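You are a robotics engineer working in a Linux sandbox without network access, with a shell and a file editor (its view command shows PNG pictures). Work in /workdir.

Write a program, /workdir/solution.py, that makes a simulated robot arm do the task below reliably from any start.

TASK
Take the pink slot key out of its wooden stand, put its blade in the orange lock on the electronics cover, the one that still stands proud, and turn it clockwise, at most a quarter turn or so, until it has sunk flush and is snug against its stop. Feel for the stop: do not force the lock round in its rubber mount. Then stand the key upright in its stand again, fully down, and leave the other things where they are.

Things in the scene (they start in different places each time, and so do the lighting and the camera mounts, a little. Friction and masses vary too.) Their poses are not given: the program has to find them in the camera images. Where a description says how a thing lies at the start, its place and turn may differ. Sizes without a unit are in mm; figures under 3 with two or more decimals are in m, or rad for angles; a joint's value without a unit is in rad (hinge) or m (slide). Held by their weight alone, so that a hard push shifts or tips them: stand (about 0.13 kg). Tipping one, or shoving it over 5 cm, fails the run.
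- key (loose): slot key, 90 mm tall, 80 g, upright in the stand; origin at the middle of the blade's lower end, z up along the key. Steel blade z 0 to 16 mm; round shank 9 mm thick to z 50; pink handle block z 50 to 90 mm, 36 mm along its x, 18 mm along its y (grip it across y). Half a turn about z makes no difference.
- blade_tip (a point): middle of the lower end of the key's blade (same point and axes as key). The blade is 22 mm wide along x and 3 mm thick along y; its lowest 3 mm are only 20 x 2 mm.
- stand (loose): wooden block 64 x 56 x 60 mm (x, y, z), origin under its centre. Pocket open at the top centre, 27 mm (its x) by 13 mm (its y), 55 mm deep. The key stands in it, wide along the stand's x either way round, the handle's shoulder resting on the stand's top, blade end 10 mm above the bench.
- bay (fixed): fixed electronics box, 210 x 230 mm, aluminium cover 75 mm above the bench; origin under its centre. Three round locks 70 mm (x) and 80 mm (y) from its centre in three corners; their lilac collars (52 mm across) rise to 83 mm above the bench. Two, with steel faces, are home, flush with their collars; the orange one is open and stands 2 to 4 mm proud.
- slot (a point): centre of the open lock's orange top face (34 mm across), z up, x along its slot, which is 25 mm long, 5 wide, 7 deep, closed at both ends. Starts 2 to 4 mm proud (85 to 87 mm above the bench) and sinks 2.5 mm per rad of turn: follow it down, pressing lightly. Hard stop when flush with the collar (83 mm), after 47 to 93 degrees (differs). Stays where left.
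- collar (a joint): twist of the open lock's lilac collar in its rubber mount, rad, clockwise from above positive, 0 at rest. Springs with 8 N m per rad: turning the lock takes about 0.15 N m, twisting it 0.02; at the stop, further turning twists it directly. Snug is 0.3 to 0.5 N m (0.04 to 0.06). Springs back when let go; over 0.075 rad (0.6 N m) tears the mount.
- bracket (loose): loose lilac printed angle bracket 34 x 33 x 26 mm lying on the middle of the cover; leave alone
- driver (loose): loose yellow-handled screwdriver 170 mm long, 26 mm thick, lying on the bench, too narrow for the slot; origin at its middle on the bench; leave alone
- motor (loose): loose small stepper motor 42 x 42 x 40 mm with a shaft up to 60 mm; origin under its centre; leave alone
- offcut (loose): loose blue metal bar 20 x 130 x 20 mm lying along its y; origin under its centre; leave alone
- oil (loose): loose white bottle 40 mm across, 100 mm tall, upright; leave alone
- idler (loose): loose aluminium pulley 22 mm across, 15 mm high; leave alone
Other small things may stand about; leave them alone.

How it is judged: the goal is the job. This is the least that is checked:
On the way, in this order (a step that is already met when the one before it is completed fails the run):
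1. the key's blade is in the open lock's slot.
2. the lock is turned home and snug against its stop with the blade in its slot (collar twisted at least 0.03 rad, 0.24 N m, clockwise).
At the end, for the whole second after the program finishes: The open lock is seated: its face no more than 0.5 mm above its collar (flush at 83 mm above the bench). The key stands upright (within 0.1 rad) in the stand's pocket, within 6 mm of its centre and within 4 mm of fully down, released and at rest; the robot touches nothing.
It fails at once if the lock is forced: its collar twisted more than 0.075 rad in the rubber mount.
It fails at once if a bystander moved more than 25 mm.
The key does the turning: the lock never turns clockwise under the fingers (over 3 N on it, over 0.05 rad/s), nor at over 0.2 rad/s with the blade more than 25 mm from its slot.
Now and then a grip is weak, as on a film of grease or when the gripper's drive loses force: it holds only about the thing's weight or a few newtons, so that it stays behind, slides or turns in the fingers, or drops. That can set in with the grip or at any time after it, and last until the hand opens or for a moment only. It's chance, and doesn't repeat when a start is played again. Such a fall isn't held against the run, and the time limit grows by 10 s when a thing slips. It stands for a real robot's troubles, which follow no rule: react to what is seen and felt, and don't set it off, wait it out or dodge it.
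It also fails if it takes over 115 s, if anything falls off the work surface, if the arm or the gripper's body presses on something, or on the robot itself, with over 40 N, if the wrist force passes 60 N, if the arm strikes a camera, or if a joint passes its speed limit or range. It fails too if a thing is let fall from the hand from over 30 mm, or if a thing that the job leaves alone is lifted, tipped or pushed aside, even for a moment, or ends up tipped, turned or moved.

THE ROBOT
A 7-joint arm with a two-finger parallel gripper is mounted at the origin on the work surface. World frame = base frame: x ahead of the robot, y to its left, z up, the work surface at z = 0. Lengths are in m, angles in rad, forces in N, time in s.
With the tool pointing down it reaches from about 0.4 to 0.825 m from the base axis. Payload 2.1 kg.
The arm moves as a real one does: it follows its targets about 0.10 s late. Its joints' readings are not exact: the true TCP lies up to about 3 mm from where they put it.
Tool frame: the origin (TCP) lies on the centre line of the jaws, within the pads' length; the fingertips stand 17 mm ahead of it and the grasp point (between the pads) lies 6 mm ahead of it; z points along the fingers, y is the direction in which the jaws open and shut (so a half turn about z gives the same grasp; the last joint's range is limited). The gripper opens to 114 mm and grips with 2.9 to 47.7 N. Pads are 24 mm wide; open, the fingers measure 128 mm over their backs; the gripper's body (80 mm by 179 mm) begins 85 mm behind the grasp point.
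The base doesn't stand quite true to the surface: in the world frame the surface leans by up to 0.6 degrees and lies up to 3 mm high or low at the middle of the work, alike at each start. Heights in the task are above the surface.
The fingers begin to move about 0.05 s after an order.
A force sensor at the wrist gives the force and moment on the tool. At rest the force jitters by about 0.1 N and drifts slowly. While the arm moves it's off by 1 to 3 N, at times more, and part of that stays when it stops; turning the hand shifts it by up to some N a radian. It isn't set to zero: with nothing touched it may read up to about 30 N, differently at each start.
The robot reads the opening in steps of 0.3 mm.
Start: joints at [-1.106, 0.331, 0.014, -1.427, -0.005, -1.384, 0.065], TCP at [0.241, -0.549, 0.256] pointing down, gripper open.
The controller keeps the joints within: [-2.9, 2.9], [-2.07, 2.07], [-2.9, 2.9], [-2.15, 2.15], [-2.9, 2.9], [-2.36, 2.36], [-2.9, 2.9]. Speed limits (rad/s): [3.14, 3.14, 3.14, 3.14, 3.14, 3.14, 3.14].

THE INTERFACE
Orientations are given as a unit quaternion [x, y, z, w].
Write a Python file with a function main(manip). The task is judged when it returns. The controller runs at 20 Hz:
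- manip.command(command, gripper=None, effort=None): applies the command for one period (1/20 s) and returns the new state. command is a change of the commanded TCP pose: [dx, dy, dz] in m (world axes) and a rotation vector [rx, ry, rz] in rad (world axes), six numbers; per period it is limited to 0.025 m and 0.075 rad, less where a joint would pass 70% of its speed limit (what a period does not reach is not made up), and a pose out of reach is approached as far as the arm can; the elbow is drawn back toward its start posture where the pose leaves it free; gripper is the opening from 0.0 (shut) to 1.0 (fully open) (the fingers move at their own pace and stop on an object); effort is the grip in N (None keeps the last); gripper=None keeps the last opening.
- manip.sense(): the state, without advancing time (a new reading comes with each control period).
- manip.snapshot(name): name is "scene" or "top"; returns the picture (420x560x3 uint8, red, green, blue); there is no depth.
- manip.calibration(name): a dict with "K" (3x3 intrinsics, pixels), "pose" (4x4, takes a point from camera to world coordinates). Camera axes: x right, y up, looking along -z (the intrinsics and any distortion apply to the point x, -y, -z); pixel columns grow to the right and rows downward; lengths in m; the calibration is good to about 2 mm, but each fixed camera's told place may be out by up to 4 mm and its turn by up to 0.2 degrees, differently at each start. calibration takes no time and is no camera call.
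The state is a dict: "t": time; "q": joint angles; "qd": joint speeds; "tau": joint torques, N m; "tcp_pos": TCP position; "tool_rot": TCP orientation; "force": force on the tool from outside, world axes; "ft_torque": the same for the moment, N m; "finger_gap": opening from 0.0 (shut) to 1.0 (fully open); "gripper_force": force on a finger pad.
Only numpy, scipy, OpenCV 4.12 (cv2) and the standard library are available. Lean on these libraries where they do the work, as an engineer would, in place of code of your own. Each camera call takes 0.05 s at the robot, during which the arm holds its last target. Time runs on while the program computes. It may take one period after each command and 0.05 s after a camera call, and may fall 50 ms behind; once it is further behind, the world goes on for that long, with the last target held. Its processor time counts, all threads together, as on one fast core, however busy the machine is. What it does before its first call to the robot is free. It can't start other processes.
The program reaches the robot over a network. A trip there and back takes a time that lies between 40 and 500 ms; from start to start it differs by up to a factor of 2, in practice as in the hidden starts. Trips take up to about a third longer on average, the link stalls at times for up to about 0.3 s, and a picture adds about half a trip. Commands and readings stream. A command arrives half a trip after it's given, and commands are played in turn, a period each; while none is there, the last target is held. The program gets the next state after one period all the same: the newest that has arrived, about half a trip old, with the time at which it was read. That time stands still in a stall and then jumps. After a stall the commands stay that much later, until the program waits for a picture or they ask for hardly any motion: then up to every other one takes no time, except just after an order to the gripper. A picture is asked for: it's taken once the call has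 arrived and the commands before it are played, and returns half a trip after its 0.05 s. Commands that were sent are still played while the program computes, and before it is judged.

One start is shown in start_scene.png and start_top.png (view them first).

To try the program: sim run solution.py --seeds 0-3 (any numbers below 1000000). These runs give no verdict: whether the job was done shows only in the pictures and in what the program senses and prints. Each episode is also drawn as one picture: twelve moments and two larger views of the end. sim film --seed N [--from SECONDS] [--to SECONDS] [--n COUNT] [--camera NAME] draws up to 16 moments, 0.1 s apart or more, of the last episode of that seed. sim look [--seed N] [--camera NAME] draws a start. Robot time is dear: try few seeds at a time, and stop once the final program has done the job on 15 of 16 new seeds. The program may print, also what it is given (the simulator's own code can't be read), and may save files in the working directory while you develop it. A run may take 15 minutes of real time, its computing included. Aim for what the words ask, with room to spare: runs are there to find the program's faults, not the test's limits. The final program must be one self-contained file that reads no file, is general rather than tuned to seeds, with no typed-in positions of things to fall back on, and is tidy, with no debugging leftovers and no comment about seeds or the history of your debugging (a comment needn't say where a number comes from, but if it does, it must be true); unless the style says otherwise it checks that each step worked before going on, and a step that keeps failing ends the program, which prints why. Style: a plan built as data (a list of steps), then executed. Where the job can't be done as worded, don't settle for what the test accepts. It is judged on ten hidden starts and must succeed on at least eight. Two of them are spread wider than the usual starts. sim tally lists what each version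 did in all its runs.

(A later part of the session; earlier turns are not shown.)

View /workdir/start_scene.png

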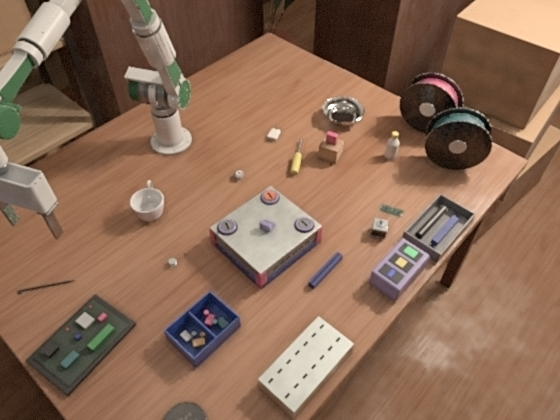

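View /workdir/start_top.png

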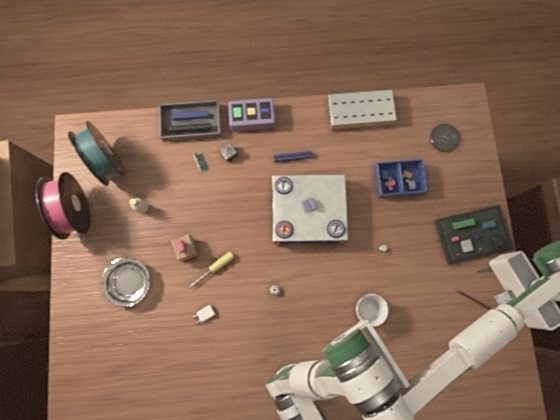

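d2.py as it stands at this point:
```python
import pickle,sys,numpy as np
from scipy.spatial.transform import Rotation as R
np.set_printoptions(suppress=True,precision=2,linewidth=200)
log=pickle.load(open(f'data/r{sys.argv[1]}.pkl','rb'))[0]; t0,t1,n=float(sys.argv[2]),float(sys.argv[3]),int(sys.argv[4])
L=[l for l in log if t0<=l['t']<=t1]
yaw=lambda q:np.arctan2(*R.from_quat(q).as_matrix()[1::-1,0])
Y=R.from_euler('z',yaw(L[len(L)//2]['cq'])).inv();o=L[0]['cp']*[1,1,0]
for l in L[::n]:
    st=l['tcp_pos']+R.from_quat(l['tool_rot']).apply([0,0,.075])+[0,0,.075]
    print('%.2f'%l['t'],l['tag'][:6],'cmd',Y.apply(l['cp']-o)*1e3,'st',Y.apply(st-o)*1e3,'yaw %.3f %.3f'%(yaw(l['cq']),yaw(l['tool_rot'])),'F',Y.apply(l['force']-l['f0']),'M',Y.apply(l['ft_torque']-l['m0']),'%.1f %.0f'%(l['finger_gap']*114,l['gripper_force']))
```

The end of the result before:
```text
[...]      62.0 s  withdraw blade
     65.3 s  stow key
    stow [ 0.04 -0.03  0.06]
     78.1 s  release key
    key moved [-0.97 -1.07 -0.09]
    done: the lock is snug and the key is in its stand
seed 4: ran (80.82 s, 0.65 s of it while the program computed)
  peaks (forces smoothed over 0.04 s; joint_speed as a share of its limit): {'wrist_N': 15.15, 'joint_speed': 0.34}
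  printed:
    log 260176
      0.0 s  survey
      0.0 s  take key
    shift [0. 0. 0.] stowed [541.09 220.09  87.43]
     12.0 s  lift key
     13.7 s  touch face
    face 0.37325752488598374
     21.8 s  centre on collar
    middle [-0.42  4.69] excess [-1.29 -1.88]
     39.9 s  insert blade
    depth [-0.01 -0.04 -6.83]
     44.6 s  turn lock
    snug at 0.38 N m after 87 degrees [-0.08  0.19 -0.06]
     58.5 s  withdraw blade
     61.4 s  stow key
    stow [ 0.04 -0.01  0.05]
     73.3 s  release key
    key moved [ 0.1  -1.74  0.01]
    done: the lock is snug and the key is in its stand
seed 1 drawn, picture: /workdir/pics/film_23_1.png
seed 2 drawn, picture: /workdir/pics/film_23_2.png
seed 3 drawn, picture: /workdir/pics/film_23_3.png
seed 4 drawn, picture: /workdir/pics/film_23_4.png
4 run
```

```bash
cd /workdir; python3 d2.py 282467 10 16.5 3; python3 plot.py data/r269212.pkl pics/a.png 20 78; python3 d2.py 269212 59 66 4
```

View /workdir/pics/a.png

View /workdir/pics/film_23_2.png

```text
10.05 take k cmd [ 0.    0.   86.26] st [ 0.6  -3.12 86.64] yaw 0.404 0.404 F [ 0.06  0.83 -0.33] M [0.11 0.01 0.  ] 20.1 0
10.24 take k cmd [ 0.    0.   86.26] st [ 0.84 -1.93 86.6 ] yaw 0.404 0.406 F [ 0.12 -0.55 -0.27] M [0. 0. 0.] 22.4 0
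10.39 take k cmd [ 0.    0.   86.26] st [ 0.64 -1.93 86.63] yaw 0.404 0.404 F [-0.1   0.18 -0.5 ] M [0.   0.02 0.  ] 24.7 0
10.54 take k cmd [ 0.    0.   86.26] st [ 0.56 -1.34 86.68] yaw 0.404 0.402 F [0.06 0.29 0.23] M [ 0.  0. -0.] 22.1 0
10.66 take k cmd [ 0.    0.   86.26] st [ 0.61 -0.89 86.71] yaw 0.404 0.403 F [-0.14 -0.07 -0.42] M [-0.02 -0.    0.  ] 19.2 0
10.83 take k cmd [ 0.    0.   85.96] st [ 0.45 -0.49 86.75] yaw 0.404 0.403 F [-0.09  0.17 -0.63] M [-0.02  0.    0.  ] 17.8 45
10.99 take k cmd [ 0.    0.   85.06] st [ 0.39 -0.32 86.71] yaw 0.404 0.404 F [ 0.21 -0.27  0.05] M [-0.05 -0.02  0.  ] 18.1 3
11.08 take k cmd [ 0.    0.   84.16] st [ 0.2  -0.21 86.51] yaw 0.404 0.404 F [ 0.31 -0.12 -0.33] M [-0.05 -0.01  0.01] 18.1 2
11.26 take k cmd [ 0.    0.   83.26] st [ 0.22 -0.09 86.41] yaw 0.404 0.404 F [-0.02 -0.28 -0.07] M [-0.04  0.02  0.  ] 18.1 2
11.44 take k cmd [ 0.    0.   82.36] st [ 0.62 -0.1  85.67] yaw 0.404 0.404 F [-0.22 -0.04 -0.3 ] M [-0.05  0.02 -0.  ] 18.1 2
11.59 take k cmd [ 0.    0.   81.46] st [ 1.   -0.08 85.02] yaw 0.404 0.404 F [-0.28 -0.12 -0.26] M [-0.05  0.02 -0.  ] 18.1 2
11.71 take k cmd [ 0.    0.   80.56] st [ 1.29 -0.05 84.51] yaw 0.404 0.404 F [-0.16  0.24  0.03] M [-0.05  0.01  0.  ] 18.1 2
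11.88 take k cmd [ 0.    0.   79.66] st [ 1.7  -0.06 83.8 ] yaw 0.404 0.404 F [-0.02 -0.14 -0.14] M [-0.04  0.02  0.  ] 18.1 2
12.03 take k cmd [ 0.    0.   78.76] st [ 1.72 -0.06 82.93] yaw 0.404 0.404 F [-0.03 -0.28 -0.28] M [-0.05 -0.01  0.  ] 18.1 2
12.15 take k cmd [ 0.    0.   78.46] st [ 0.98 -0.05 81.77] yaw 0.404 0.404 F [ 0.02 -0.25  0.03] M [-0.05 -0.01  0.01] 18.1 2
12.30 take k cmd [ 0.    0.   78.46] st [ 0.44 -0.04 80.64] yaw 0.404 0.404 F [-0.14  0.02  1.65] M [-0.03 -0.    0.  ] 18.1 3
12.49 take k cmd [ 0.    0.   78.46] st [ 0.47 -0.06 80.54] yaw 0.404 0.404 F [0.09 0.11 4.58] M [-0.02  0.01 -0.  ] 18.1 3
12.62 take k cmd [ 0.    0.   78.46] st [ 0.36  2.83 80.53] yaw 0.404 0.408 F [-0.3  -0.27  5.65] M [-0.06  0.03 -0.  ] 25.3 3
12.78 take k cmd [ 0.    0.   80.02] st [ 0.36  3.79 80.53] yaw 0.404 0.407 F [-0.12  1.29  6.82] M [ 0.24 -0.   -0.  ] 27.9 4
12.88 take k cmd [ 0.    0.   85.19] st [ 0.36  3.85 80.54] yaw 0.404 0.408 F [-0.23  1.45  6.53] M [ 0.21 -0.02 -0.  ] 27.9 3
13.08 take k cmd [ 0.    0.   86.75] st [ 0.37  3.86 80.53] yaw 0.404 0.408 F [-0.26  1.41  6.65] M [ 0.22 -0.02  0.  ] 27.9 3
13.22 take k cmd [ 0.    0.   86.75] st [ 0.38  3.86 80.53] yaw 0.404 0.408 F [-0.25  1.47  6.66] M [ 0.21 -0.02  0.  ] 27.9 3
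13.39 take k cmd [ 0.    0.   86.75] st [-1.4   3.49 80.75] yaw 0.404 0.415 F [ 0.31 -0.1   0.49] M [ 0.04 -0.12  0.06] 27.9 0
13.54 take k cmd [ 0.    0.   86.75] st [-3.96  1.28 82.77] yaw 0.404 0.408 F [-0.92  0.14 -1.46] M [0.   0.01 0.  ] 28.1 0
13.70 take k cmd [ 0.    0.   86.75] st [-1.09 -0.18 85.09] yaw 0.404 0.405 F [-0.08  0.28 -0.19] M [ 0.01 -0.01 -0.  ] 28.1 0
13.84 take k cmd [ 0.    0.   86.75] st [-0.52 -0.38 86.23] yaw 0.404 0.404 F [-0.24 -0.1  -0.28] M [-0. -0. -0.] 28.1 0
13.95 take k cmd [ 0.    0.   86.75] st [-0.38 -0.76 86.69] yaw 0.404 0.403 F [-0.11  0.29 -0.15] M [0.   0.01 0.  ] 28.1 0
14.11 take k cmd [ 0.    0.   86.75] st [-0.3  -1.01 86.97] yaw 0.404 0.403 F [ 0.1   0.41 -0.16] M [0.   0.01 0.  ] 28.1 0
14.26 take k cmd [ 0.    0.   86.75] st [-0.18 -0.6  87.07] yaw 0.404 0.403 F [ 0.07  0.3  -0.13] M [ 0.01 -0.    0.  ] 28.1 0
14.40 take k cmd [ 0.    0.   86.75] st [-0.1  -0.27 87.14] yaw 0.404 0.403 F [ 0.15 -0.09 -0.21] M [0.01 0.   0.  ] 28.1 0
14.56 take k cmd [ 0.    0.   86.75] st [-0.05 -0.08 87.21] yaw 0.404 0.403 F [ 0.17  0.06 -0.4 ] M [ 0.    0.01 -0.01] 26.7 0
14.74 take k cmd [ 0.    0.   86.75] st [-0.03 -0.02 87.28] yaw 0.404 0.404 F [-0.05  0.36 -0.21] M [0.   0.01 0.  ] 23.5 0
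14.86 take k cmd [ 0.    0.   86.75] st [-0.01 -0.03 87.31] yaw 0.404 0.404 F [-0.   -0.09 -0.2 ] M [0.   0.01 0.  ] 21.0 0
14.93 take k cmd [ 0.    0.   86.75] st [-0.02 -0.2  87.34] yaw 0.404 0.404 F [-0.16  0.02 -0.16] M [-0.03  0.    0.  ] 19.8 0
15.18 take k cmd [ 0.    0.   86.75] st [-0.06 -0.17 87.36] yaw 0.404 0.404 F [ 0.01  0.06 -0.23] M [-0.03 -0.01  0.  ] 17.8 45
15.32 take k cmd [ 0.    0.   85.85] st [-0.07 -0.12 87.36] yaw 0.404 0.404 F [-0.13  0.05 -0.13] M [-0.03  0.    0.  ] 17.8 45
15.49 take k cmd [ 0.    0.   84.95] st [-0.07  0.01 87.37] yaw 0.404 0.404 F [-0.06 -0.04 -0.87] M [-0.01  0.01 -0.01] 17.8 45
15.60 take k cmd [ 0.    0.   84.05] st [-0.06  0.15 87.38] yaw 0.404 0.404 F [ 0.18  0.26 -1.11] M [-0.01  0.   -0.  ] 17.8 45
15.75 take k cmd [ 0.    0.   83.15] st [-0.08  0.15 87.39] yaw 0.404 0.404 F [ 0.19 -0.06 -1.  ] M [ 0.  0. -0.] 17.8 45
15.92 take k cmd [ 0.    0.   82.25] st [ 0.07  0.04 87.41] yaw 0.404 0.404 F [ 0.04 -0.09 -1.16] M [0.01 0.01 0.  ] 17.8 45
16.08 take k cmd [ 0.    0.   81.36] st [ 0.56 -0.06 87.33] yaw 0.404 0.404 F [0.18 0.21 1.86] M [ 0.04  0.04 -0.  ] 17.8 45
16.21 take k cmd [ 0.    0.   81.27] st [ 0.52 -0.08 87.27] yaw 0.404 0.404 F [ 0.22 -0.11  6.1 ] M [ 0.03  0.03 -0.  ] 17.8 45
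16.34 take k cmd [ 0.    0.   87.26] st [ 0.48 -0.09 87.25] yaw 0.404 0.404 F [-0.08  0.15  7.93] M [ 0.06  0.05 -0.01] 17.8 45
59.02 turn l cmd [  0.     0.   154.69] st [ -0.8    0.74 155.68] yaw -2.332 -2.296 F [ 4.49 -1.96  6.79] M [-0.69 -0.43  0.15] 17.8 45
59.20 turn l cmd [  0.08  -0.24 154.8 ] st [ -0.77   0.66 155.64] yaw -2.350 -2.313 F [ 4.24 -2.53  6.53] M [-0.66 -0.37  0.14] 17.8 45
59.44 turn l cmd [  0.1   -0.43 154.9 ] st [ -0.72   0.58 155.62] yaw -2.366 -2.329 F [ 3.82 -1.65  5.9 ] M [-0.59 -0.25  0.14] 17.8 45
59.64 turn l cmd [  0.08  -0.57 154.98] st [ -0.69   0.5  155.59] yaw -2.380 -2.346 F [ 3.8  -1.37  5.85] M [-0.57 -0.19  0.14] 17.8 45
59.80 turn l cmd [  0.02  -0.68 155.03] st [ -0.65   0.43 155.56] yaw -2.402 -2.360 F [ 2.99 -1.33  5.6 ] M [-0.51 -0.08  0.13] 17.8 45
60.04 turn l cmd [ -0.09  -0.74 155.09] st [ -0.61   0.3  155.52] yaw -2.417 -2.378 F [ 2.84 -1.13  4.98] M [-0.3   0.04  0.14] 17.8 45
60.17 turn l cmd [ -0.21  -0.69 155.15] st [ -0.59   0.21 155.51] yaw -2.425 -2.387 F [ 2.97 -0.56  4.75] M [-0.13  0.09  0.14] 17.8 45
60.42 turn l cmd [ -0.3   -0.56 155.16] st [ -0.61   0.08 155.46] yaw -2.446 -2.408 F [3.1  0.26 5.21] M [-0.01  0.01  0.14] 17.8 45
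60.60 turn l cmd [ -0.36  -0.43 155.18] st [ -0.61   0.01 155.44] yaw -2.464 -2.423 F [2.68 0.66 4.31] M [ 0.04 -0.03  0.14] 17.8 45
60.80 turn l cmd [ -0.4   -0.34 155.2 ] st [ -0.59  -0.05 155.42] yaw -2.475 -2.435 F [2.82 0.8  3.99] M [0.07 0.05 0.13] 17.8 45
61.02 turn l cmd [ -0.51  -0.21 155.17] st [ -0.5   -0.19 155.39] yaw -2.496 -2.456 F [2.2  1.01 2.64] M [0.26 0.29 0.14] 17.8 45
61.23 turn l cmd [ -0.71  -0.04 155.1 ] st [ -0.42  -0.31 155.38] yaw -2.512 -2.472 F [1.16 1.4  2.04] M [0.4  0.51 0.12] 17.8 45
61.42 turn l cmd [ -0.97   0.16 155.01] st [ -0.36  -0.4  155.37] yaw -2.525 -2.485 F [0.79 1.8  1.22] M [0.53 0.69 0.13] 17.8 45
61.64 turn l cmd [ -1.27   0.38 154.84] st [ -0.21  -0.49 155.46] yaw -2.545 -2.505 F [ 0.25  2.87 -1.89] M [0.66 0.75 0.13] 17.8 45
61.82 turn l cmd [ -1.47   0.57 154.61] st [ -0.12  -0.51 155.5 ] yaw -2.554 -2.520 F [ 0.87  1.96 -1.94] M [0.6  0.69 0.18] 17.8 45
61.98 turn l cmd [ -1.57   0.67 154.4 ] st [ -0.16  -0.53 155.48] yaw -2.561 -2.531 F [ 1.12  1.65 -1.58] M [0.45 0.52 0.22] 17.8 45
62.24 turn l cmd [ -1.53   0.64 154.22] st [ -0.27  -0.57 155.43] yaw -2.575 -2.552 F [2.09 0.7  0.57] M [0.21 0.17 0.29] 17.8 45
62.42 turn l cmd [ -1.35   0.52 154.13] st [ -0.35  -0.58 155.39] yaw -2.580 -2.560 F [3.38 0.4  2.2 ] M [ 0.09 -0.08  0.32] 17.8 45
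62.64 turn l cmd [ -1.12   0.36 154.1 ] st [ -0.33  -0.61 155.36] yaw -2.583 -2.568 F [ 3.51 -0.02  3.14] M [ 0.05 -0.05  0.35] 17.8 45
62.80 turn l cmd [ -0.92   0.19 154.11] st [ -0.39  -0.61 155.34] yaw -2.589 -2.577 F [ 4.1  -0.37  4.13] M [-0.09 -0.27  0.38] 17.8 45
63.03 turn l cmd [ -0.58  -0.1  154.18] st [ -0.57  -0.57 155.27] yaw -2.592 -2.584 F [ 5.15 -1.64  6.1 ] M [-0.41 -0.64  0.4 ] 17.8 45
63.24 withdr cmd [ -0.34  -0.37 154.37] st [ -0.64  -0.59 155.25] yaw -2.583 -2.589 F [ 5.77 -1.82  7.2 ] M [-0.47 -0.68  0.42] 17.8 45
63.44 withdr cmd [ -0.64  -0.59 155.25] st [ -0.66  -0.6  155.23] yaw -2.468 -2.593 F [ 6.01 -1.76  7.81] M [-0.52 -0.74  0.43] 17.8 45
63.63 withdr cmd [ -0.64  -0.59 155.25] st [ -0.7   -0.62 155.17] yaw -2.468 -2.597 F [ 5.67 -1.9   8.95] M [-0.53 -0.71  0.46] 17.8 45
63.81 withdr cmd [ -0.64  -0.59 155.25] st [ -0.71  -0.47 155.2 ] yaw -2.468 -2.556 F [ 5.92 -1.97  7.46] M [-0.41 -0.66  0.26] 17.8 45
64.03 withdr cmd [ -0.64  -0.59 155.25] st [ -0.87  -0.18 155.17] yaw -2.468 -2.487 F [ 4.87 -1.11  6.36] M [-0.42 -0.48  0.07] 17.8 45
64.24 withdr cmd [ -0.64  -0.59 154.05] st [ -0.91  -0.19 155.18] yaw -2.468 -2.484 F [ 5.22 -1.59  6.59] M [-0.39 -0.5   0.07] 17.8 45
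64.42 withdr cmd [ -0.64  -0.59 152.85] st [ -0.92  -0.19 155.18] yaw -2.468 -2.484 F [ 5.38 -1.54  6.6 ] M [-0.39 -0.5   0.07] 17.8 45
64.64 withdr cmd [ -0.64  -0.59 155.74] st [ -0.95  -0.17 155.08] yaw -2.468 -2.484 F [ 5.22 -1.88  9.61] M [-0.51 -0.58  0.07] 17.8 45
64.84 withdr cmd [ -0.64  -0.59 159.81] st [ -1.03  -0.15 155.01] yaw -2.468 -2.484 F [ 5.79 -2.21 12.08] M [-0.63 -0.72  0.08] 17.8 45
65.03 withdr cmd [ -0.64  -0.59 164.89] st [ -0.97  -0.22 155.16] yaw -2.468 -2.484 F [ 4.85 -1.06  6.5 ] M [-0.29 -0.4   0.07] 17.8 45
65.22 withdr cmd [ -0.64  -0.59 167.15] st [ -0.9   -0.29 155.5 ] yaw -2.468 -2.481 F [ 3.22 -0.28 -1.62] M [ 0.03 -0.02  0.05] 17.8 45
65.42 withdr cmd [ -0.64  -0.59 175.06] st [  0.68  -0.27 161.28] yaw -2.468 -2.480 F [ 3.18  0.3  -0.5 ] M [ 0.05 -0.04 -0.01] 17.8 45
65.64 withdr cmd [ -0.64  -0.59 193.58] st [ -0.04   0.07 166.93] yaw -2.468 -2.477 F [ 3.11  0.09 -0.54] M [ 0.01 -0.02 -0.01] 17.8 45
65.81 withdr cmd [ -0.64  -0.59 210.43] st [ -0.09  -0.74 171.28] yaw -2.468 -2.475 F [ 2.86 -0.09 -0.76] M [ 0.   -0.02 -0.02] 17.8 45
```

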